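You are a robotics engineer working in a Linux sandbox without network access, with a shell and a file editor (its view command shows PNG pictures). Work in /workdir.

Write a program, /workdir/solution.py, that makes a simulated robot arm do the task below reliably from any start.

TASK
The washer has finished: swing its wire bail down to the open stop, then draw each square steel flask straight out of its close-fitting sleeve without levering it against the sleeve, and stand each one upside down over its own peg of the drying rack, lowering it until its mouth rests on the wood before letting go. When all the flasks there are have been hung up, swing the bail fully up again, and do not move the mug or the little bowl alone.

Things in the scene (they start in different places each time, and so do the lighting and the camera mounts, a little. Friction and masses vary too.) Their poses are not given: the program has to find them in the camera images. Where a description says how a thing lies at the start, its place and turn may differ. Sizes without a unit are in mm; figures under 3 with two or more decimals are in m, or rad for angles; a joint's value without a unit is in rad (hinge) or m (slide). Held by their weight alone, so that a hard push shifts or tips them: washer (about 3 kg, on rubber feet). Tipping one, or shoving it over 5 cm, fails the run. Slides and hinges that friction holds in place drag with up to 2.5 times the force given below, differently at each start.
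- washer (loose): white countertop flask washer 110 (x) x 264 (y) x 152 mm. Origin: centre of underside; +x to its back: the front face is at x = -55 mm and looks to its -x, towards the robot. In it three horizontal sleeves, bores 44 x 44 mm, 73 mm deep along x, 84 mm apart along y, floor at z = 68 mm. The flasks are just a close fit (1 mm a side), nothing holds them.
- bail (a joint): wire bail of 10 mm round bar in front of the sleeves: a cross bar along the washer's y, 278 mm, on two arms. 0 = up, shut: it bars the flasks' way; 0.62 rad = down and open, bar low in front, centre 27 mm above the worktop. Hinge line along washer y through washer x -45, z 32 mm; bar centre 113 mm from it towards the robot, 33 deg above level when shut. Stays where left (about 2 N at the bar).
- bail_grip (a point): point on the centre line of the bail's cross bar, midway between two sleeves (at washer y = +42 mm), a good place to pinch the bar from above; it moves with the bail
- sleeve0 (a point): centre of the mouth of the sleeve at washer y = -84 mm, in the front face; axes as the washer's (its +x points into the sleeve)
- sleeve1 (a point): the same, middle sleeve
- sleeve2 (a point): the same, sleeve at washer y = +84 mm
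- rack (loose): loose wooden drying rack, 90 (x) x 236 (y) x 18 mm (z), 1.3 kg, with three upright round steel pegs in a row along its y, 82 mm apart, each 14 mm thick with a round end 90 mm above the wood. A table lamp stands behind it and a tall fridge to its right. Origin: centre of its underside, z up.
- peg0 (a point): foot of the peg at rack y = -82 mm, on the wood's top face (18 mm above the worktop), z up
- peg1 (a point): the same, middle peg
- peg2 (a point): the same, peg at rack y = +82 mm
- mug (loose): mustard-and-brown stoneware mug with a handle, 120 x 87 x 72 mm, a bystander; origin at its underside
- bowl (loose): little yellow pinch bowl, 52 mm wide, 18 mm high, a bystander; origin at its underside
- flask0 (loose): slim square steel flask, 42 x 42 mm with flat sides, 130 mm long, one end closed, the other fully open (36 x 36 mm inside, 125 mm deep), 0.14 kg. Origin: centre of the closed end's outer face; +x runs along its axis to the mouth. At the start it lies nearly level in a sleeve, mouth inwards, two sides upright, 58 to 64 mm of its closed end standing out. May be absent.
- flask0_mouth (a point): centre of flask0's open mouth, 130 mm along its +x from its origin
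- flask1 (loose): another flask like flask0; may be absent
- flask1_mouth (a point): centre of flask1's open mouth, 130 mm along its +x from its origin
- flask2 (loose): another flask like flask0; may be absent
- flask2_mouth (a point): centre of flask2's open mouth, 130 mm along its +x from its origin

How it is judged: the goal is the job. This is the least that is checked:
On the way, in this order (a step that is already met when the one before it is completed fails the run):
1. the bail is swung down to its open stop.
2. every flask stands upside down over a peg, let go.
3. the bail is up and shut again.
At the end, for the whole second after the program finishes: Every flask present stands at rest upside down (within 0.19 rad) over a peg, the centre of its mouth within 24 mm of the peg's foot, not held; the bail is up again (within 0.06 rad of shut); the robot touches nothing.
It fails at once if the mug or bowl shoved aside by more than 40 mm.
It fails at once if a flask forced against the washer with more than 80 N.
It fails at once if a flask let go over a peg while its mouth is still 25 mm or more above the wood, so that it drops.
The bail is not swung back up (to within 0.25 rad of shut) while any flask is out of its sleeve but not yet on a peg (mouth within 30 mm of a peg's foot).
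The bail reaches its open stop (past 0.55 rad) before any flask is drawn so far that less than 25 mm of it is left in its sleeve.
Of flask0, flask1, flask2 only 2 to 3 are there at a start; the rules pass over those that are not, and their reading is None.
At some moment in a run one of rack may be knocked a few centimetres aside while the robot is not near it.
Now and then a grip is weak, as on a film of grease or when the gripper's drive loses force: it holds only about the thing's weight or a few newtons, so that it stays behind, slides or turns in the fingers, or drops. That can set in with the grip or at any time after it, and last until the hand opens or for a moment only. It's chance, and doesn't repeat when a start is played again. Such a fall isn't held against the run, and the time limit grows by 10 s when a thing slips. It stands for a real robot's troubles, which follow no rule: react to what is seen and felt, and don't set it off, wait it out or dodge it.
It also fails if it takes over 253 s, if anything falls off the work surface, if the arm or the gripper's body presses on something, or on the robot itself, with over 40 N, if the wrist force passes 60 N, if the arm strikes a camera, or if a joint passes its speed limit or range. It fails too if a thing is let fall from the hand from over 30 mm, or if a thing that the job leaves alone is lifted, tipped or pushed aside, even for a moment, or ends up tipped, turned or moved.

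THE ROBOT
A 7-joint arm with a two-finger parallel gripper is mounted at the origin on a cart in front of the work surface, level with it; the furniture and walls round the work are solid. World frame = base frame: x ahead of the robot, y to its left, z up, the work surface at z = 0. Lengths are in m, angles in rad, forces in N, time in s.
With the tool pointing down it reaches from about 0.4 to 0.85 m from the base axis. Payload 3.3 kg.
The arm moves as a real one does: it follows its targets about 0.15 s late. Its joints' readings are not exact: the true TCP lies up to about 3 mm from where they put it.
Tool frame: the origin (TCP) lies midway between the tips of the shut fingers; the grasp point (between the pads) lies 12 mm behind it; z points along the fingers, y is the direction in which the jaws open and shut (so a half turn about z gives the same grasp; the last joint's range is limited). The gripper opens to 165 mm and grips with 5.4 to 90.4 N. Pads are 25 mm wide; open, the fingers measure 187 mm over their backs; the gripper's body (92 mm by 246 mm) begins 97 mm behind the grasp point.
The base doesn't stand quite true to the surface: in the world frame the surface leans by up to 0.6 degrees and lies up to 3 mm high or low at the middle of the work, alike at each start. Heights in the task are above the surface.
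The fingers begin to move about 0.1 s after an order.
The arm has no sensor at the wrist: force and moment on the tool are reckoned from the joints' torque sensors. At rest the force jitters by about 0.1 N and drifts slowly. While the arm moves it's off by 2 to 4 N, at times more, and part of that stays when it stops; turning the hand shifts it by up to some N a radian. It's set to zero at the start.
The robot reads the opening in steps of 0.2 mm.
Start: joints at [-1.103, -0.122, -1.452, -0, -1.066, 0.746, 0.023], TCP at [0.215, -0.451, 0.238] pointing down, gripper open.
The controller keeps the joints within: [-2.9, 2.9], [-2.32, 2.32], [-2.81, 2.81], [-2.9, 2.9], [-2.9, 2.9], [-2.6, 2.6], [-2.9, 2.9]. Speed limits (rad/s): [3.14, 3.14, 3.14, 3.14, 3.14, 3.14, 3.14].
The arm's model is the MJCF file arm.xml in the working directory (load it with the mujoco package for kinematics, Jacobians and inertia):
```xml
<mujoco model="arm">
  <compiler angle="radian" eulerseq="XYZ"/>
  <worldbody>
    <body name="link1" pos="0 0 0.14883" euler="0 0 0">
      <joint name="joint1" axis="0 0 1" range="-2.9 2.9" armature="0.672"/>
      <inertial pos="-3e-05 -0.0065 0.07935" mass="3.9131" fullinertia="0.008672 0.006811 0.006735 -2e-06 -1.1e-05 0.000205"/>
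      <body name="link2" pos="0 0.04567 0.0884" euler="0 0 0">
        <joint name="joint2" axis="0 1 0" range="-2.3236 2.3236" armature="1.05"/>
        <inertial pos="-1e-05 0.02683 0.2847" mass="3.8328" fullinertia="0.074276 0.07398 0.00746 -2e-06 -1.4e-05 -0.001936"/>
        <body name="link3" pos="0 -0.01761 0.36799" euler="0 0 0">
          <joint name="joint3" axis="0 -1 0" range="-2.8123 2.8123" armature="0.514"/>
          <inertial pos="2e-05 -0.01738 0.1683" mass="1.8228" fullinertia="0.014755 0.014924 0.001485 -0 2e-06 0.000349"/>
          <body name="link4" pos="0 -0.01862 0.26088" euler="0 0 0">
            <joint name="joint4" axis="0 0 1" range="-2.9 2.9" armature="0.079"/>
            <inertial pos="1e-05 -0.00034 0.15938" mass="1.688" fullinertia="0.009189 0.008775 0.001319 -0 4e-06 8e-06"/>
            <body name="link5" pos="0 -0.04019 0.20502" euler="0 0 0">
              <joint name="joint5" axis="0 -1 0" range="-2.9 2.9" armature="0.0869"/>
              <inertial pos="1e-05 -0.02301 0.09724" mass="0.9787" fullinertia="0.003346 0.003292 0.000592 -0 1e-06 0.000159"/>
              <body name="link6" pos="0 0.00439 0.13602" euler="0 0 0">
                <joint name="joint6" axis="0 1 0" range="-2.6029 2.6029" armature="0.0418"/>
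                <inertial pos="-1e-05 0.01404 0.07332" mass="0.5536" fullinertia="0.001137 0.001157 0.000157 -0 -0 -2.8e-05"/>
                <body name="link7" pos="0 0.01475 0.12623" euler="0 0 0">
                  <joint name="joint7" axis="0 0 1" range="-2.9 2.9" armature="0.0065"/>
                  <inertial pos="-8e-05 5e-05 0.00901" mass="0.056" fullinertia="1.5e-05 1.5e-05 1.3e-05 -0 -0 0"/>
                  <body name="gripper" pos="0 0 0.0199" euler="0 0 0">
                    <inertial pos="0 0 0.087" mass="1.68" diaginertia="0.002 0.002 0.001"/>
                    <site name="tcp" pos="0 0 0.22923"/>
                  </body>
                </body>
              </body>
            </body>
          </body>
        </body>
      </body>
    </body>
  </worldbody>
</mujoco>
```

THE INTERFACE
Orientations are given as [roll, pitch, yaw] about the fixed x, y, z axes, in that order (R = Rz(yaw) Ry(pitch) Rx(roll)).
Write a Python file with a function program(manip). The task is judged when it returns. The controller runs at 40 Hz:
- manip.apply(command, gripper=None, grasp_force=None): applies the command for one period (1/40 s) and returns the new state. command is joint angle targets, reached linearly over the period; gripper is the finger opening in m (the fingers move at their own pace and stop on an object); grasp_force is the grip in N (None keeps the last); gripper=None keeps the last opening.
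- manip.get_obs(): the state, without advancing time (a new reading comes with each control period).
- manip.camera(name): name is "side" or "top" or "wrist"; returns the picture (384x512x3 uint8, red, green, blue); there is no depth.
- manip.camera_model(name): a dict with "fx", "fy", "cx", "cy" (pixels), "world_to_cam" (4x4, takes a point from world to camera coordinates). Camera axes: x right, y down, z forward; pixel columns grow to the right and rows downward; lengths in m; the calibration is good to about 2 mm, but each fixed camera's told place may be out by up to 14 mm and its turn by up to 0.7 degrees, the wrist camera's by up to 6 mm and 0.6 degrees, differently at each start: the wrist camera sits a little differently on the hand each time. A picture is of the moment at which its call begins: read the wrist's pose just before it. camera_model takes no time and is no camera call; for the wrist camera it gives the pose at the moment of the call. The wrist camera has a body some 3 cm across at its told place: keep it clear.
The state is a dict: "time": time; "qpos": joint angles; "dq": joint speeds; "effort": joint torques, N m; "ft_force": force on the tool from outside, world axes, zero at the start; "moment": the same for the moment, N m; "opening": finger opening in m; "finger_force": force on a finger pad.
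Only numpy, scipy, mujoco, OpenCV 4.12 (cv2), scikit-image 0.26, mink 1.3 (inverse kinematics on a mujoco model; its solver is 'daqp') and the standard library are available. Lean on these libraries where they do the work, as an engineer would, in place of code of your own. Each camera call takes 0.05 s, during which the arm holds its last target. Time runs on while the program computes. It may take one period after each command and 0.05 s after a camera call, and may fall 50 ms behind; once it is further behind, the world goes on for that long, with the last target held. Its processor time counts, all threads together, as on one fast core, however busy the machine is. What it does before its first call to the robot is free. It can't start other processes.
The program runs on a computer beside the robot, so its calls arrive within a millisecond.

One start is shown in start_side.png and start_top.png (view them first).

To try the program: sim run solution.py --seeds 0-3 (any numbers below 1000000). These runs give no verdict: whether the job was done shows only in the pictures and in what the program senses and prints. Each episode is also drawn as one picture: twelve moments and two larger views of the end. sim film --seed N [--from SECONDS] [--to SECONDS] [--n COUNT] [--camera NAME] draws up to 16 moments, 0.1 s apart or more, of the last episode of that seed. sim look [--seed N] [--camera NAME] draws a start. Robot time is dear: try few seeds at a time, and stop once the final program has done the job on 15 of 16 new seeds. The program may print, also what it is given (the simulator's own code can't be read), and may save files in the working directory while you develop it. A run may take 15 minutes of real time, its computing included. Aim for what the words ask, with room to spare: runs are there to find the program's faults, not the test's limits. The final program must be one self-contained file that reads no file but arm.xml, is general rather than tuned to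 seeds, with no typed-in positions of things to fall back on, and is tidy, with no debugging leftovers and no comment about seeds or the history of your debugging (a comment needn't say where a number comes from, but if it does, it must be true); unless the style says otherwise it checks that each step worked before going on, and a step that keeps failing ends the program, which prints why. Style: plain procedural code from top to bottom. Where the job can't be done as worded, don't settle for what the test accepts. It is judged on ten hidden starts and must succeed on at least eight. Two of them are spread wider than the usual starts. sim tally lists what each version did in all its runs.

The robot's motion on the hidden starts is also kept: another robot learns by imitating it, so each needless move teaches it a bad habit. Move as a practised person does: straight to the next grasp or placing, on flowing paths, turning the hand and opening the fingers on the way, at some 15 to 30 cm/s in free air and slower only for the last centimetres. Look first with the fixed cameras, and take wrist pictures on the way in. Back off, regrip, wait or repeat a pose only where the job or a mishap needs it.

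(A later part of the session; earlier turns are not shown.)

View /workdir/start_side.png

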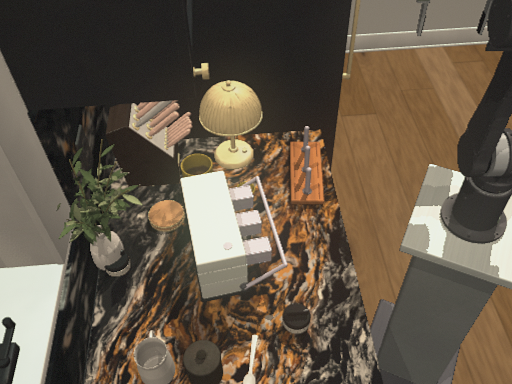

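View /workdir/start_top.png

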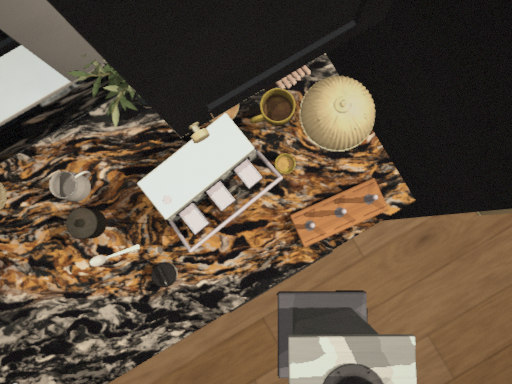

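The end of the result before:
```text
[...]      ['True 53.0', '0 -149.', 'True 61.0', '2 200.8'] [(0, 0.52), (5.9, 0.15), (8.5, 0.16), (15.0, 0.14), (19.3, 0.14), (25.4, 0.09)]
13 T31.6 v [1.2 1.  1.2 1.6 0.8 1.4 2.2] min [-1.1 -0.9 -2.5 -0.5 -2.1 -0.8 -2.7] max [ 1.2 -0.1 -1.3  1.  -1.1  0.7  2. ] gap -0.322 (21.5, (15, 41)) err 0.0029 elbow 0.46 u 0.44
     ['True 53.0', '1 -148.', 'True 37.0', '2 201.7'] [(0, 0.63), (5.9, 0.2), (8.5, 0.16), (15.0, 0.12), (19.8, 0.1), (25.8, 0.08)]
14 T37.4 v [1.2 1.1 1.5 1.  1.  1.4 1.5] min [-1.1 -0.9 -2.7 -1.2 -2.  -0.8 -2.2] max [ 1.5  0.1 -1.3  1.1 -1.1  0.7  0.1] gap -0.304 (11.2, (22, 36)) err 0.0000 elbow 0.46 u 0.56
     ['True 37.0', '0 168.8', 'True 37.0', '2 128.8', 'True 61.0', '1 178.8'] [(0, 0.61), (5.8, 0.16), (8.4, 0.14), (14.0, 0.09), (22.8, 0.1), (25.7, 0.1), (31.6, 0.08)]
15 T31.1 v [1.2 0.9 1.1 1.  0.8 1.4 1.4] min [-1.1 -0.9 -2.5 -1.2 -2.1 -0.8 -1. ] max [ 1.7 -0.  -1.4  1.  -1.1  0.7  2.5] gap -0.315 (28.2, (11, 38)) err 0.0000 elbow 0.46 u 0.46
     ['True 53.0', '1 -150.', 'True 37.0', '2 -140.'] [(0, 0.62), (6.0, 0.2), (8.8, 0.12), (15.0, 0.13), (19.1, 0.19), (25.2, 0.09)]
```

```bash
cd /workdir; cat > /tmp/e.py <<'E'
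import sys;sys.path.insert(0,'/workdir/dev');from ed import *
f='/workdir/solution.py'
rep(f,'''    fixed = [f'<geom group="3" type="box" fromto="{a[0]} {a[1]} 0.4 {b[0]} {b[1]} 0.4" size="0.5 0.002"/>'
             for a, b in walls]''','''    fixed = ['<geom group="3" pos="{} {} 0.4" size="{} 0.002 0.5" xyaxes="{} {} 0 {} {} 0"/>'.format(
        *(a + b)[:2] / 2, np.linalg.norm(b - a) / 2, *(b - a)[:2], a[1] - b[1], b[0] - a[0]) for a, b in walls]''')
E
python /tmp/e.py; sed -i 's/who=tuple(c.geom\[c.dist.argmin()\].tolist())/who=tuple(st.scene.model.body(st.scene.model.geom_bodyid[g]).name+str(g-st.scene.model.body_geomadr[st.scene.model.geom_bodyid[g]]) for g in c.geom[c.dist.argmin()])/' dev/dry2.py; python dev/dry2.py
```

```text
0 T29.7 v [1.4 0.9 1.1 1.5 0.7 1.3 2.2] min [-1.1 -0.9 -2.5 -0.8 -2.  -1.  -1.7] max [ 1.7  0.1 -1.3  0.3 -1.1  0.7  1.6] gap -0.296 (27.5, ('washer0', 'hand1')) err 0.0023 elbow 0.46 u 0.52
     ['True 45.0', '0 136.6', 'True 45.0', '1 116.6'] [(0, 0.6), (5.7, 0.1)]
1 T35.2 v [1.3 0.9 1.3 0.9 0.5 1.4 1.8] min [-1.1 -0.9 -2.4 -0.9 -1.9 -0.8 -2.3] max [ 1.4  0.1 -1.3  0.8 -1.1  0.7  0.1] gap -0.296 (32.9, ('washer0', 'hand1')) err 0.0000 elbow 0.46 u 0.55
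     ['True 53.0', '0 135.0', 'True 53.0', '1 135.0', 'True 45.0', '2 145.0'] [(0, 0.6), (5.8, 0.11)]
2 T37.6 v [1.3 0.8 1.1 1.4 0.6 1.6 2.2] min [-1.1 -0.9 -2.4 -0.8 -1.8 -1.  -2.5] max [ 1.2  0.1 -1.3  0.7 -1.1  0.7  0.8] gap -0.012 (17.0, ('flask00', 'hand5')) err 0.0027 elbow 0.46 u 0.53
     ['True 45.0', '0 165.6', 'True 45.0', '1 115.6', 'True 45.0', '2 125.6'] [(0, 0.62), (5.7, 0.13)]
3 T29.0 v [1.2 0.9 1.1 1.5 0.6 1.5 2.2] min [-1.1 -0.9 -2.4 -0.8 -1.9 -0.9 -2.1] max [ 1.   0.  -1.3  0.4 -1.1  0.7  0.7] gap -0.296 (26.7, ('washer0', 'hand1')) err 0.0021 elbow 0.46 u 0.52
     ['True 45.0', '0 162.6', 'True 45.0', '1 122.6'] [(0, 0.59), (5.8, 0.1)]
4 T27.6 v [1.2 0.9 1.2 1.1 0.7 1.6 1.7] min [-1.1 -0.9 -2.3 -0.8 -1.9 -1.1 -1.8] max [ 1.1  0.1 -1.3  0.8 -1.1  0.7  0.1] gap -0.296 (25.3, ('washer0', 'hand1')) err 0.0000 elbow 0.46 u 0.55
     ['True 45.0', '0 116.8', 'True 45.0', '2 136.8'] [(0, 0.55), (5.8, 0.1)]
5 T40.2 v [1.6 1.1 1.1 1.4 0.7 1.4 2.2] min [-1.1 -0.9 -2.6 -1.1 -2.  -1.  -1.6] max [ 2.   0.  -1.3  0.3 -1.1  0.7  2. ] gap -0.293 (38.5, ('washer0', 'hand1')) err 0.0027 elbow 0.46 u 0.51
     ['True 45.0', '0 133.4', 'True 45.0', '1 123.4', 'True 37.0', '2 123.4'] [(0, 0.5), (5.7, 0.12)]
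6 T39.4 v [1.4 0.9 1.  1.4 0.6 1.3 2.2] min [-1.1 -0.9 -2.5 -0.9 -1.9 -0.9 -1.7] max [ 1.6  0.  -1.4  0.3 -1.1  0.7  1.6] gap -0.296 (37.1, ('washer0', 'hand1')) err 0.0032 elbow 0.46 u 0.50
     ['True 45.0', '0 138.6', 'True 45.0', '1 118.6', 'True 45.0', '2 128.6'] [(0, 0.42), (5.7, 0.12)]
7 T41.7 v [1.4 0.9 0.9 1.2 1.8 2.2 2.2] min [-1.1 -0.9 -2.4 -0.9 -2.  -1.2 -2.9] max [ 1.5  0.1 -1.3  0.2 -1.1  0.8  1.8] gap -0.296 (39.5, ('washer0', 'hand1')) err 0.0025 elbow 0.46 u 0.55
     ['True 45.0', '0 176.3', 'True 45.0', '1 116.3', 'True 45.0', '2 126.3'] [(0, 0.48), (5.8, 0.12)]
8 T29.3 v [1.2 0.7 1.1 1.5 0.6 1.2 2.2] min [-1.1 -0.9 -2.3 -0.8 -1.8 -1.  -1.7] max [ 1.1  0.1 -1.4  0.3 -1.1  0.7  1. ] gap -0.012 (17.3, ('flask00', 'hand5')) err 0.0025 elbow 0.46 u 0.53
     ['True 45.0', '0 136.8', 'True 45.0', '1 116.8'] [(0, 0.6), (5.8, 0.12)]
9 T38.3 v [1.3 0.9 1.1 1.4 0.6 1.4 2.2] min [-1.1 -0.9 -2.5 -0.8 -1.9 -1.1 -1.6] max [ 1.6  0.  -1.4  0.3 -1.1  0.7  1.4] gap -0.293 (36.6, ('washer0', 'hand1')) err 0.0026 elbow 0.46 u 0.50
     ['True 45.0', '0 128.9', 'True 45.0', '1 118.9', 'True 45.0', '2 128.9'] [(0, 0.53), (5.8, 0.11)]
10 T31.7 v [1.6 1.2 1.2 1.4 0.8 1.6 2.2] min [-1.1 -0.9 -2.6 -1.1 -2.1 -0.8 -2.2] max [ 2.  -0.  -1.3  0.3 -1.1  0.7  2.1] gap -0.296 (29.4, ('washer0', 'hand1')) err 0.0027 elbow 0.46 u 0.49
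     ['True 45.0', '1 165.8', 'True 37.0', '2 125.8'] [(0, 0.47), (5.7, 0.1)]
11 T37.9 v [1.3 0.9 1.1 1.4 0.7 1.7 2.1] min [-1.1 -0.9 -2.4 -0.8 -1.9 -1.  -2.8] max [ 1.3  0.  -1.3  0.7 -1.1  0.7  0.9] gap -0.296 (35.6, ('washer0', 'hand1')) err 0.0027 elbow 0.46 u 0.51
     ['True 45.0', '0 176.3', 'True 45.0', '1 126.3', 'True 45.0', '2 126.3'] [(0, 0.48), (5.7, 0.11)]
12 T27.8 v [1.2 0.8 1.2 1.4 0.7 1.4 2.2] min [-1.1 -0.9 -2.3 -0.8 -1.9 -1.  -1.8] max [ 1.2  0.1 -1.3  0.8 -1.1  0.7  0.4] gap -0.295 (5.6, ('washer0', 'hand1')) err 0.0029 elbow 0.46 u 0.54
     ['True 45.0', '0 120.8', 'True 45.0', '2 140.8'] [(0, 0.47), (5.8, 0.1)]
13 T27.4 v [1.2 0.7 1.4 1.1 0.5 1.2 1.3] min [-1.1 -0.9 -2.4 -0.9 -1.9 -0.6 -1.8] max [ 1.5  0.1 -1.4  1.1 -1.1  0.7  0.1] gap -0.293 (25.7, ('washer0', 'hand1')) err 0.0000 elbow 0.46 u 0.53
     ['True 37.0', '0 121.7', 'True 61.0', '1 141.7'] [(0, 0.48), (5.8, 0.1)]
14 T37.3 v [1.6 1.  1.4 1.1 0.8 1.7 2.1] min [-1.1 -0.9 -2.5 -0.8 -2.  -1.  -2.3] max [ 1.3  0.1 -1.2  0.8 -1.1  0.7  0.1] gap -0.008 (32.2, ('flask20', 'hand6')) err 0.0001 elbow 0.46 u 0.54
     ['True 45.0', '2 138.8', 'True 45.0', '1 178.8', 'True 45.0', '0 168.8'] [(0, 0.56), (5.8, 0.13)]
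15 T29.8 v [1.2 0.8 1.4 1.1 0.6 1.2 2.2] min [-1.1 -0.9 -2.3 -1.1 -1.9 -0.6 -1.4] max [ 1.5  0.1 -1.3  0.1 -1.1  0.7  1.6] gap -0.294 (5.7, ('washer0', 'hand1')) err 0.0020 elbow 0.46 u 0.55
     ['True 61.0', '0 149.5', 'True 45.0', '1 129.5'] [(0, 0.5), (5.9, 0.08)]
```

```bash
cd /workdir; cat > /tmp/e.py <<'E'
import sys;sys.path.insert(0,'/workdir/dev');from ed import *
f='/workdir/solution.py'
setfn(f,'build_scene','''
def build_scene(s, lamp=None, walls=()):
    """A MuJoCo model for clearances and lines of sight. Group 3 hides nothing from view."""
    fixed = ['<geom group="3" pos="{} {} 0.4" size="{} 0.002 0.5" xyaxes="{} {} 0 {} {} 0"/>'.format(
        *(a + b)[:2] / 2, np.linalg.norm(b - a) / 2, *(b - a)[:2], a[1] - b[1], b[0] - a[0]) for a, b in walls]
    if lamp is not None:
        fixed.append('<geom type="sphere" pos="{} {} {}" size="{}"/>'.format(*lamp))
    pegs = [f'<geom type="capsule" fromto="0 {y} 0.018 0 {y} 0.101" size="0.007"/>' for y in PEG_Y]
    flasks = [f'<body name="flask{i}" mocap="true"><geom pos="0.065 0 0" size="0.065 0.021 0.021"/></body>'
              for i in range(3)]
    links = [f'<body name="link{i}" mocap="true"><geom type="capsule" conaffinity="0" '
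             f'fromto="0 0 0 0 0 {length}" size="{radius}"/></body>'
             for i, length, radius in ((2, 0.37, 0.07), (3, 0.26, 0.07), (4, 0.2, 0.08), (5, 0.14, 0.06))]
    # Moving boxes are meshes, because MuJoCo's box-to-box test gives no sound gaps.
    cube = " ".join(map(str, np.ravel(list(product((-1, 1), repeat=3)))))
    meshes = [f'<mesh name="{name}" vertex="{cube}" scale="{size}"/>' for name, size in (
        ("case", "0.030 0.123 0.0455"), ("rail", "0.021 0.123 0.015"), ("bracket", "0.020 0.015 0.009"),
        ("finger", "0.0125 0.006 0.055"), ("flask", "0.065 0.021 0.021"))]
    s.scene = mujoco.MjData(mujoco.MjModel.from_xml_string(f"""
    <mujoco>
      <option><flag midphase="disable" multiccd="disable"/></option>
      <default>
        <geom type="box" contype="0" conaffinity="1"/>
        <default class="moving"><geom type="mesh" contype="1" conaffinity="0" margin="{ROOM}"/></default>
      </default>
      <asset>{"".join(meshes)}</asset>
      <worldbody>
        <geom group="3" type="plane" size="2 2 1"/>
        <geom type="capsule" fromto="0 0 0 0 0 0.237" size="0.09"/>
        {"".join(fixed + flasks + links)}
        <body name="washer" mocap="true"><geom pos="0 0 0.076" size="0.055 0.132 0.076"/></body>
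        <body name="rack" mocap="true"><geom pos="0 0 0.009" size="0.045 0.118 0.009"/>{"".join(pegs)}</body>
        <body name="hand" childclass="moving"><freejoint/>
          <geom mesh="case" pos="0 0 -0.1715"/>
          <geom mesh="rail" pos="0 0 -0.112"/>
          <geom mesh="bracket" pos="-0.044 0 -0.126"/>
          <geom group="3" type="sphere" pos="-0.066 0.012 -0.198" size="0.024"/>
          <geom type="capsule" fromto="0 0 -0.25 0 0 -0.365" size="0.045"/>
          <geom name="left" mesh="finger" pos="0 0.03 -0.043"/>
          <geom name="right" mesh="finger" pos="0 -0.03 -0.043"/>
        </body>
        <body name="held" childclass="moving"><freejoint/><geom mesh="flask" pos="0.065 0 0"/></body>
      </worldbody>
    </mujoco>"""))
''')
setfn(f,'follow','''
def follow(s, poses, stop=None):
    """Command one pose per tick, slower while a joint is near its top speed. True if `stop` ended the move."""
    poses, place, rate = np.vstack([s.hand, *poses]), 0.0, 1.0
    while place < len(poses) - 1:
        place += rate
        s.hand = resampled(poses, np.arange(len(poses)), [place])[0]
        step = solve_joints(s, s.target, s.hand) - s.target
        haste = abs(step).max() / (JOINT_SPEED * TICK)
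        rate = min(1.0, rate / max(haste, 0.9))
        s.target = s.target + step / max(1, haste / 1.25)
        s.obs = s.manip.apply(s.target, s.opening, s.force)
        if stop and stop():
            return True
    return False
''')
rep(f,'0.28, 0.8, 2.2','0.28, 0.8, 1.9')
rep(f,'backed(s.hand, 0.07, 0.01)','backed(s.hand, 0.08, 0.04)',2)
rep(f,'[backed(goal(), 0.06), goal()]','[backed(goal(), 0.1), goal()]')
E
python /tmp/e.py; python dev/dry2.py
```

```text
0 T30.1 v [1.6 0.9 1.1 1.6 0.7 1.2 2.3] min [-1.1 -0.9 -2.5 -0.8 -2.  -1.  -1.7] max [ 1.7  0.1 -1.3  0.3 -1.1  0.7  1.6] gap -0.007 (24.8, ('flask10', 'hand5')) err 0.0066 elbow 0.46 u 0.52
     ['True 45.0', '0 136.6', 'True 45.0', '1 116.6'] [(0, 0.55), (5.7, 0.13)]
1 T36.1 v [1.3 0.9 1.3 0.9 0.5 1.4 1.7] min [-1.1 -0.9 -2.4 -0.9 -1.9 -0.8 -2.2] max [ 1.4  0.1 -1.3  0.8 -1.1  0.7  0.1] gap -0.007 (30.9, ('flask20', 'hand6')) err 0.0065 elbow 0.46 u 0.55
     ['True 53.0', '0 135.0', 'True 53.0', '1 135.0', 'True 45.0', '2 145.0'] [(0, 0.47), (5.9, 0.11), (13.9, 0.1), (22.3, 0.08)]
2 T38.2 v [1.3 0.9 1.1 1.5 0.6 1.5 2.2] min [-1.1 -0.9 -2.4 -0.8 -1.8 -1.  -2.5] max [ 1.2  0.1 -1.3  0.7 -1.1  0.7  0.8] gap -0.007 (33.2, ('flask20', 'hand6')) err 0.0063 elbow 0.46 u 0.52
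     ['True 45.0', '0 165.6', 'True 45.0', '1 115.6', 'True 45.0', '2 125.6'] [(0, 0.59), (5.7, 0.2), (14.4, 0.1), (23.7, 0.08)]
3 T28.4 v [1.3 0.9 1.2 1.5 0.6 1.6 2.2] min [-1.1 -0.9 -2.4 -0.7 -1.9 -0.9 -1.5] max [ 1.2  0.  -1.3  0.4 -1.1  0.7  0.7] gap -0.007 (23.0, ('flask10', 'hand5')) err 0.0066 elbow 0.46 u 0.52
     ['True 45.0', '1 122.6', 'True 45.0', '2 132.6'] [(0, 0.61), (5.8, 0.14), (14.0, 0.08)]
4 T28.2 v [1.2 0.9 1.2 0.9 0.7 1.5 1.6] min [-1.1 -0.9 -2.3 -0.8 -1.9 -1.1 -1.8] max [ 1.1  0.1 -1.3  0.8 -1.1  0.7  0.1] gap -0.007 (22.9, ('flask10', 'hand5')) err 0.0066 elbow 0.46 u 0.55
     ['True 45.0', '0 116.8', 'True 45.0', '2 136.8'] [(0, 0.39), (5.8, 0.1)]
5 T40.6 v [1.7 1.  1.  1.5 0.7 1.4 2.4] min [-1.1 -0.9 -2.6 -1.1 -2.  -1.  -1.6] max [ 2.   0.  -1.3  0.3 -1.1  0.7  2. ] gap -0.007 (35.2, ('flask20', 'hand5')) err 0.0066 elbow 0.46 u 0.51
     ['True 45.0', '0 133.4', 'True 45.0', '1 123.4', 'True 37.0', '2 123.4'] [(0, 0.35), (5.7, 0.11), (14.7, 0.12), (24.8, 0.09)]
6 T39.7 v [1.5 0.9 1.  1.5 0.6 1.3 2.4] min [-1.1 -0.9 -2.5 -0.9 -1.9 -0.9 -1.7] max [ 1.6  0.  -1.4  0.3 -1.1  0.7  1.6] gap -0.007 (34.3, ('flask20', 'hand5')) err 0.0066 elbow 0.47 u 0.50
     ['True 45.0', '0 138.6', 'True 45.0', '1 118.6', 'True 45.0', '2 128.6'] [(0, 0.52), (5.7, 0.16), (24.5, 0.08)]
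7 T42.3 v [1.4 0.9 0.9 1.1 2.  2.4 2.1] min [-1.1 -0.9 -2.4 -0.9 -2.1 -1.2 -2.9] max [ 1.5  0.1 -1.3  0.2 -1.1  0.8  1.8] gap -0.007 (36.8, ('flask20', 'hand5')) err 0.0065 elbow 0.46 u 0.54
     ['True 45.0', '0 176.3', 'True 45.0', '1 116.3', 'True 45.0', '2 126.3'] [(0, 0.56), (5.8, 0.16), (16.2, 0.1)]
8 T29.7 v [1.2 0.7 1.  1.5 0.6 1.3 2.2] min [-1.1 -0.9 -2.3 -0.8 -1.8 -1.  -1.7] max [ 1.1  0.1 -1.4  0.3 -1.1  0.7  1. ] gap -0.007 (24.4, ('flask10', 'hand6')) err 0.0064 elbow 0.46 u 0.53
     ['True 45.0', '0 136.8', 'True 45.0', '1 116.8'] [(0, 0.57), (5.9, 0.16), (14.5, 0.1)]
9 T38.7 v [1.4 0.9 1.1 1.5 0.6 1.5 2.3] min [-1.1 -0.9 -2.5 -0.8 -1.9 -1.1 -1.6] max [ 1.6  0.  -1.4  0.3 -1.1  0.7  1.4] gap -0.007 (33.4, ('flask20', 'hand6')) err 0.0066 elbow 0.46 u 0.50
     ['True 45.0', '0 128.9', 'True 45.0', '1 118.9', 'True 45.0', '2 128.9'] [(0, 0.48), (5.8, 0.16), (14.2, 0.09)]
10 T31.8 v [1.6 1.  1.  1.3 0.7 1.4 2.3] min [-1.1 -0.9 -2.6 -1.1 -2.1 -0.8 -2.2] max [ 2.   0.  -1.3  0.3 -1.1  0.7  2.1] gap -0.007 (26.4, ('flask10', 'hand6')) err 0.0066 elbow 0.46 u 0.51
     ['True 45.0', '1 165.8', 'True 37.0', '2 125.8'] [(0, 0.39), (5.7, 0.14)]
11 T38.3 v [1.3 0.9 1.1 1.5 0.6 1.6 2.3] min [-1.1 -0.9 -2.4 -0.8 -1.9 -1.  -2.8] max [ 1.3  0.  -1.4  0.7 -1.1  0.7  0.9] gap -0.007 (33.1, ('flask20', 'hand5')) err 0.0066 elbow 0.46 u 0.50
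     ['True 45.0', '0 176.3', 'True 45.0', '1 126.3', 'True 45.0', '2 126.3'] [(0, 0.36), (5.8, 0.11)]
12 T28.2 v [1.2 0.8 1.2 1.3 0.7 1.6 2.1] min [-1.1 -0.9 -2.3 -0.8 -1.9 -1.  -1.8] max [ 1.2  0.1 -1.3  0.8 -1.1  0.7  0.4] gap -0.007 (23.0, ('flask10', 'hand5')) err 0.0066 elbow 0.46 u 0.54
     ['True 45.0', '0 120.8', 'True 45.0', '2 140.8'] [(0, 0.51), (5.8, 0.13)]
13 T27.7 v [1.2 0.7 1.4 1.1 0.5 1.2 1.4] min [-1.1 -0.9 -2.4 -0.9 -1.9 -0.6 -1.8] max [ 1.5  0.1 -1.4  1.1 -1.1  0.7  0.1] gap -0.007 (22.6, ('flask10', 'hand5')) err 0.0062 elbow 0.46 u 0.53
     ['True 37.0', '0 121.7', 'True 61.0', '1 141.7'] [(0, 0.53), (5.8, 0.09)]
14 T38.2 v [1.6 1.  1.4 1.1 0.8 1.5 1.8] min [-1.1 -0.9 -2.5 -0.8 -2.1 -1.  -2.3] max [ 1.3  0.1 -1.2  0.8 -1.1  0.7  0.1] gap -0.007 (32.8, ('flask20', 'hand6')) err 0.0066 elbow 0.46 u 0.54
     ['True 45.0', '2 138.8', 'True 45.0', '1 178.8', 'True 45.0', '0 168.8'] [(0, 0.54), (5.8, 0.15)]
15 T30.0 v [1.2 0.8 1.3 1.2 0.6 1.2 2.1] min [-1.1 -0.9 -2.3 -1.1 -1.9 -0.6 -1.4] max [ 1.5  0.1 -1.3  0.1 -1.1  0.7  1.6] gap -0.007 (24.7, ('flask10', 'hand6')) err 0.0066 elbow 0.46 u 0.55
     ['True 61.0', '0 149.5', 'True 45.0', '1 129.5'] [(0, 0.45), (5.9, 0.13)]
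```

```bash
cd /workdir; cat > /tmp/e.py <<'E'
import sys;sys.path.insert(0,'/workdir/dev');from ed import *
f='/workdir/solution.py'
setfn(f,'approach','''
def approach(s, points, opening, goal, looks):
    """Follow waypoints, setting the fingers once clear of the start and looking on the way.

    Each look is (distance left, action); the rest of the path is then bent to the new `goal()`.
    """
    poses = timed(route(points))
    steps = [(travelled(poses)[-1] - 0.08, lambda: setattr(s, "opening", opening)), *looks]
    for distance, action in sorted(steps, key=lambda step: -step[0]):
        count = np.sum(travelled(poses[::-1]) > max(distance, 0.01))
        follow(s, poses[:count])
        action()
        poses = poses[count:]
        ramp = np.clip(np.arange(1, len(poses) + 1) / max(1, 0.6 * len(poses)), 0, 1)
        poses = poses + (ramp ** 2 * (3 - 2 * ramp))[:, None] * (goal() - poses[-1])
    follow(s, poses)
''')
rep(f,'''    s.opening = BAIL_OPENING
    approach(s, points, goal,''','''    approach(s, points, BAIL_OPENING, goal,''')
rep(f,'''    def opened():
        s.opening = FLASK_OPENING
    approach(s, points, goal, [(travelled(route(points))[-1] - 0.06, opened), (0.055''','''    approach(s, points, FLASK_OPENING, goal, [(0.055''')
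E
python /tmp/e.py; python dev/dry2.py 1 2 7 10 14| cut -c1-250
cat > dev/wrap.py <<'E'


import pickle as _pk, time as _tm, traceback as _tb, os as _os
_program, _start = program, start
class _Rec:
    def __init__(r, m): r.m=m; r.log=[]; r.pics=[]; r.s=None; r.last=None
    def get_obs(r): r.last=r.m.get_obs(); return r.last
    def apply(r, q, g=None, f=None):
        g, f = _fault(r, g, f)
        o=r.m.apply(q,g,f); r.log.append((q.copy(), r.s.hand.copy(), g, f, o)); return o
    def camera_model(r, n): r.model=r.m.camera_model(n); return r.model
    def camera(r, n):
        s=r.s; st=dict(pose=dict(s.pose),covariance=s.covariance.copy(),sleeves=_cp.copy(s.sleeves),pegs=dict(s.pegs),grip=s.grip)
        img=r.m.camera(n); r.pics.append(dict(cam=n,obs=r.last,model=r.model,img=img,state=st)); return img
import copy as _cp
def _fault(r, g, f): return g, f
def start(m):
    m.s=_start(m); return m.s
def program(manip):
    r=_Rec(manip)
    try: _program(r)
    except Exception: print(_tb.format_exc())
    for n in ('wrist','top','side'): take_picture(r.s,n)
    name='dev/data/run_%04d.pkl'%(int(abs(r.pics[0]['model']['world_to_cam'][:3,3].sum())*1e5)%10000)
    _pk.dump((r.log,r.pics),open(name,'wb')); print(name)
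E
cat > dev/go.sh <<'E'
#!/bin/bash
cd /workdir; cat solution.py dev/wrap.py $2 > dev/logged.py; sim run dev/logged.py --seeds $1
E
chmod +x dev/go.sh; time dev/go.sh 1-2
```

```text
1 T36.1 v [1.3 0.9 1.3 0.9 0.5 1.4 1.7] min [-1.1 -0.9 -2.4 -0.9 -1.9 -0.8 -2.2] max [ 1.4  0.1 -1.3  0.8 -1.1  0.7  0.1] gap -0.0 (8.6, ('flask00', 'hand5')) err 0.0065 elbow 0.46 u 0.55
     ['True 53.0', '0 135.0', 'True 53.0', '1 135.0', 'True 45.0', '2 145.0'] [(0, 0.4), (5.9, 0.11)]
2 T38.2 v [1.3 0.9 1.1 1.5 0.6 1.5 2.2] min [-1.1 -0.9 -2.4 -0.8 -1.8 -1.  -2.5] max [ 1.2  0.1 -1.3  0.7 -1.1  0.7  0.8] gap -0.0 (18.2, ('flask00', 'hand5')) err 0.0063 elbow 0.46 u 0.52
     ['True 45.0', '0 165.6', 'True 45.0', '1 115.6', 'True 45.0', '2 125.6'] [(0, 0.55), (5.7, 0.11)]
7 T42.3 v [1.4 0.9 0.9 1.1 2.  2.4 2.1] min [-1.1 -0.9 -2.4 -0.9 -2.1 -1.2 -2.9] max [ 1.5  0.1 -1.3  0.2 -1.1  0.8  1.8] gap -0.0 (8.6, ('flask00', 'hand5')) err 0.0065 elbow 0.46 u 0.54
     ['True 45.0', '0 176.3', 'True 45.0', '1 116.3', 'True 45.0', '2 126.3'] [(0, 0.35), (5.8, 0.11)]
10 T31.8 v [1.6 1.  1.  1.3 0.7 1.4 2.3] min [-1.1 -0.9 -2.6 -1.1 -2.1 -0.8 -2.2] max [ 2.   0.  -1.3  0.3 -1.1  0.7  2.1] gap -0.0 (8.6, ('flask00', 'hand6')) err 0.0066 elbow 0.46 u 0.51
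     ['True 45.0', '1 165.8', 'True 37.0', '2 125.8'] [(0, 0.45), (5.7, 0.12)]
14 T38.2 v [1.6 1.  1.4 1.1 0.8 1.5 1.8] min [-1.1 -0.9 -2.5 -0.8 -2.1 -1.  -2.3] max [ 1.3  0.1 -1.2  0.8 -1.1  0.7  0.1] gap -0.0 (26.8, ('flask00', 'hand5')) err 0.0066 elbow 0.46 u 0.54
     ['True 45.0', '2 138.8', 'True 45.0', '1 178.8', 'True 45.0', '0 168.8'] [(0, 0.41), (5.8, 0.09)]
seed 1: ran (36.0 s, 0.07 s of it while the program computed)
  peaks (forces smoothed over 0.04 s; joint_speed as a share of its limit): {'wrist_N': 10.55, 'joint_speed': 0.63}
  printed:
    2.5 wrist rack True [ 0.77 26.  ] [ 4.976e+02  3.100e+01 -2.000e-01] 16.78
    2.9 wrist washer True [ 1. 24.] [494.8 340.4  -3.8] 26.85
    4.1 wrist washer True [ 0.95 22.  ] [498.2 339.   -1.9] 26.89
    bail (0.042, np.float64(0.3839724354387525)) 0.009417
    bail angle 0.575
    8.8 wrist washer True [ 0.96 27.  ] [498.3 339.5  -2.4] 26.93
    9.6 wrist washer True [ 0.94 18.  ] [498.5 339.7  -2.4] 26.93
    grip True 0.041829000000000005 45.0
    9.9 top rack True [ 0.56 18.  ] [500.4  30.2   1.2] 16.82
    14.5 wrist rack True [ 0.82 11.  ] [500.5  29.3   1.9] 16.81
    hang 0 136.93092119730784
    19.9 wrist washer True [ 0.89 27.  ] [499.2 338.4  -1.9] 26.96
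    20.6 wrist washer True [ 0.94 17.  ] [499.4 338.2  -1.9] 26.98
    grip True 0.041829000000000005 45.0
    21.0 top rack True [ 0.53 19.  ] [500.4  29.3   2.1] 16.85
    25.8 wrist rack True [ 0.82 11.  ] [500.5  29.3   2.4] 16.85
    hang 1 116.98441587755681
    30.7 wrist washer True [0.89 9.  ] [499.2 339.2  -1.5] 26.93
    bail (0.042, np.float64(0.3839724354387525)) 0.009417
    bail angle 0.034999999999999996
    dev/data/run_7085.pkl
seed 2: ran (34.68 s, 0.07 s of it while the program computed)
  peaks (forces smoothed over 0.04 s; joint_speed as a share of its limit): {'wrist_N': 14.82, 'joint_speed': 0.6}
  printed:
    2.6 wrist rack True [ 0.69 26.  ] [473.4  71.   -1. ] 47.77
    3.0 wrist washer True [ 0.92 24.  ] [527.  377.8  -3.1] 32.72
    4.2 wrist washer True [ 1. 22.] [527.7 378.1  -1.3] 32.74
    bail (0.042, np.float64(0.3839724354387525)) 0.009417
    bail angle 0.605
    8.8 wrist washer True [ 1. 29.] [528.  378.6  -1.7] 32.7
    9.6 wrist washer True [ 1. 20.] [528.  379.2  -2. ] 32.67
    grip True 0.041829000000000005 45.0
    10.0 top rack True [ 0.9 10. ] [473.8  71.2   0.6] 47.85
    14.1 wrist rack True [ 0.91 11.  ] [473.1  70.8   0.7] 47.88
    hang 1 122.66534955365428
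    19.0 wrist washer True [ 0.94 33.  ] [528.1 377.5  -2.3] 32.55
    19.8 wrist washer True [ 1. 32.] [527.9 376.5  -2. ] 32.46
    grip True 0.041829000000000005 45.0
    20.1 top rack True [ 0.89 18.  ] [473.   71.    0.9] 47.81
    24.5 wrist rack True [ 0.87 15.  ] [472.8  70.5   0.8] 47.81
    hang 2 132.4512864941398
    29.3 wrist washer True [1. 8.] [528.5 377.2  -1.2] 32.38
    bail (0.042, np.float64(0.3839724354387525)) 0.009417
    bail angle 0.019999999999999997
    dev/data/run_2662.pkl
seed 1 drawn, picture: /workdir/pics/film_19_1.png
seed 2 drawn, picture: /workdir/pics/film_19_2.png
2 run

real	2m25.836s
user	0m0.067s
sys	0m0.031s
```

View /workdir/pics/film_19_1.png

```bash
cd /workdir; cat > dev/show.py <<'E'
import sys;sys.path.insert(0,'/workdir');from common import *
from viz import *
import solution as S
def load(n): return pickle.load(open(f'/workdir/dev/data/run_{n}.pkl','rb'))
def restore(p):
    s=S.start(Fake([p]));s.__dict__.update({k:(v.copy() if hasattr(v,'copy') else v) for k,v in p['state'].items()});return s,S.take_picture(s,p['cam'])
def trace(log,t0,t1,step=3):
    for q,h,g,f,o in [l for l in log if t0<=l[4]['time']<=t1][::step]:
        T=fk(o['qpos'])@S.frame((0,0,-.012));H=S.hand_frame(h);R=S.frame(turn=(0,0,h[3]))[:3,:3]
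        print('%.2f'%o['time'],(h[:3]*1000).round(1),'err',((T-H)[:3,3]@R*1000).round(1),(cv2.Rodrigues(T[:3,:3]@H[:3,:3].T)[0].ravel()@R*1000).round(0),'F',(o['ft_force']@R).round(1),'M',(o['moment']@R).round(2),'op %.1f ff %.1f'%(o['opening']*1000,o['finger_force']))
if __name__=='__main__':
    log,pics=load(sys.argv[1])
    if sys.argv[2]=='t': trace(log,*map(float,sys.argv[3:5]),*map(int,sys.argv[5:6]))
    else:
        t0,t1=map(float,sys.argv[3:5]);ims=[cv2.putText(p['img'][:,:,::-1].copy(),'%d %.1f'%(i,p['obs']['time']),(5,20),0,.6,(0,255,0)) for i,p in enumerate(pics) if t0<=p['obs']['time']<=t1]
        sheet(ims[:16],'dev/w.png',4 if len(ims)>9 else 3)
E
python dev/show.py 7085 t 4.2 6.6 2;echo; python dev/show.py 7085 t 9.0 12.3 2; echo; python dev/show.py 7085 t 14.2 17.3 2;echo; python dev/show.py 7085 t 31.3 33.6 2; python dev/show.py 7085 p 2 18
```

View /workdir/dev/w.png

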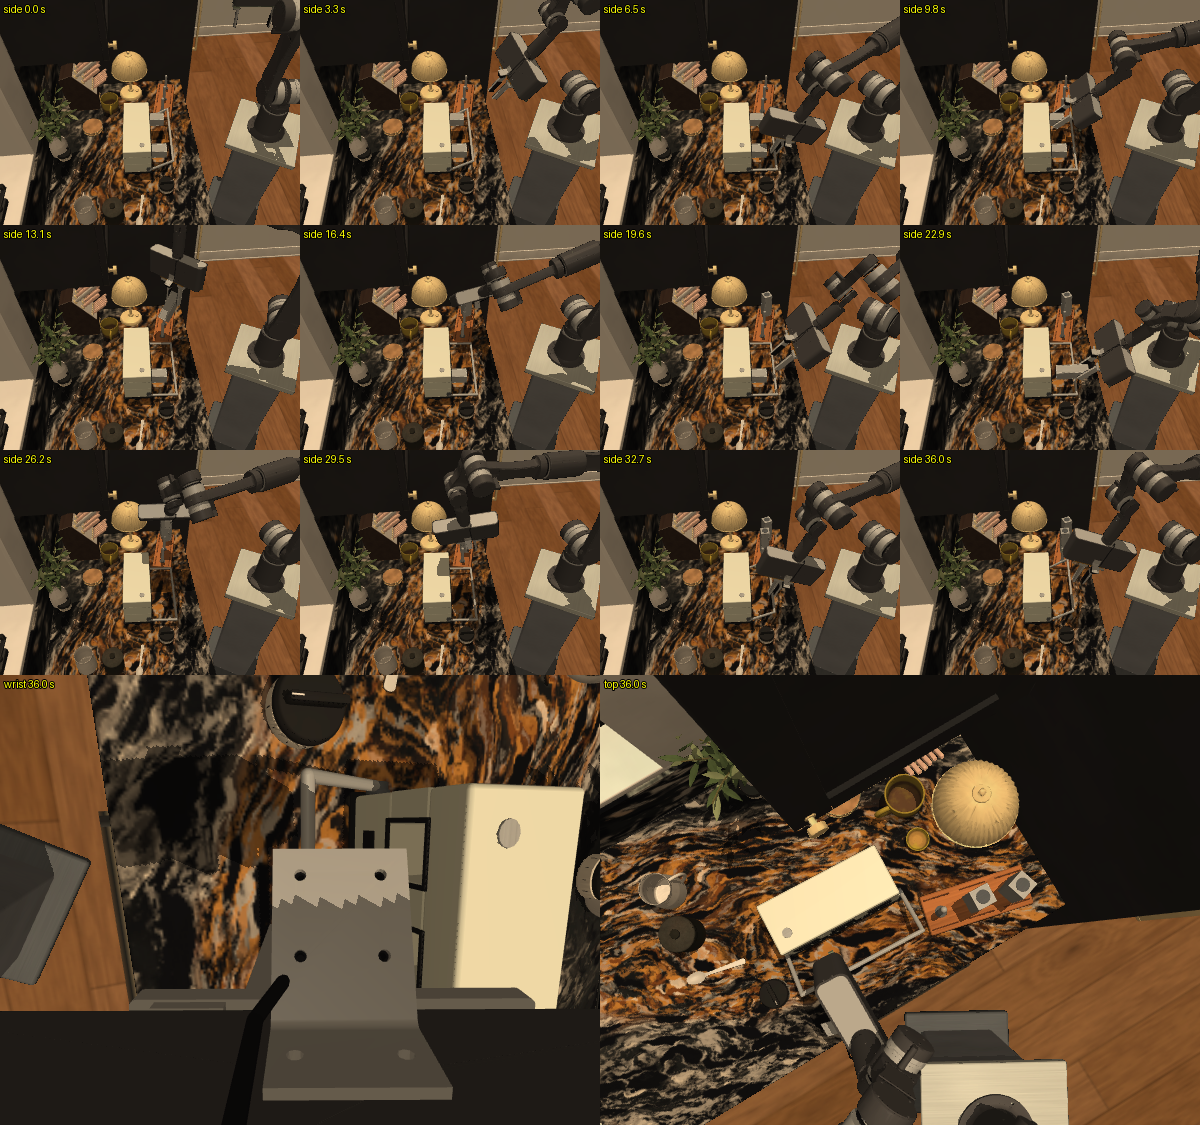

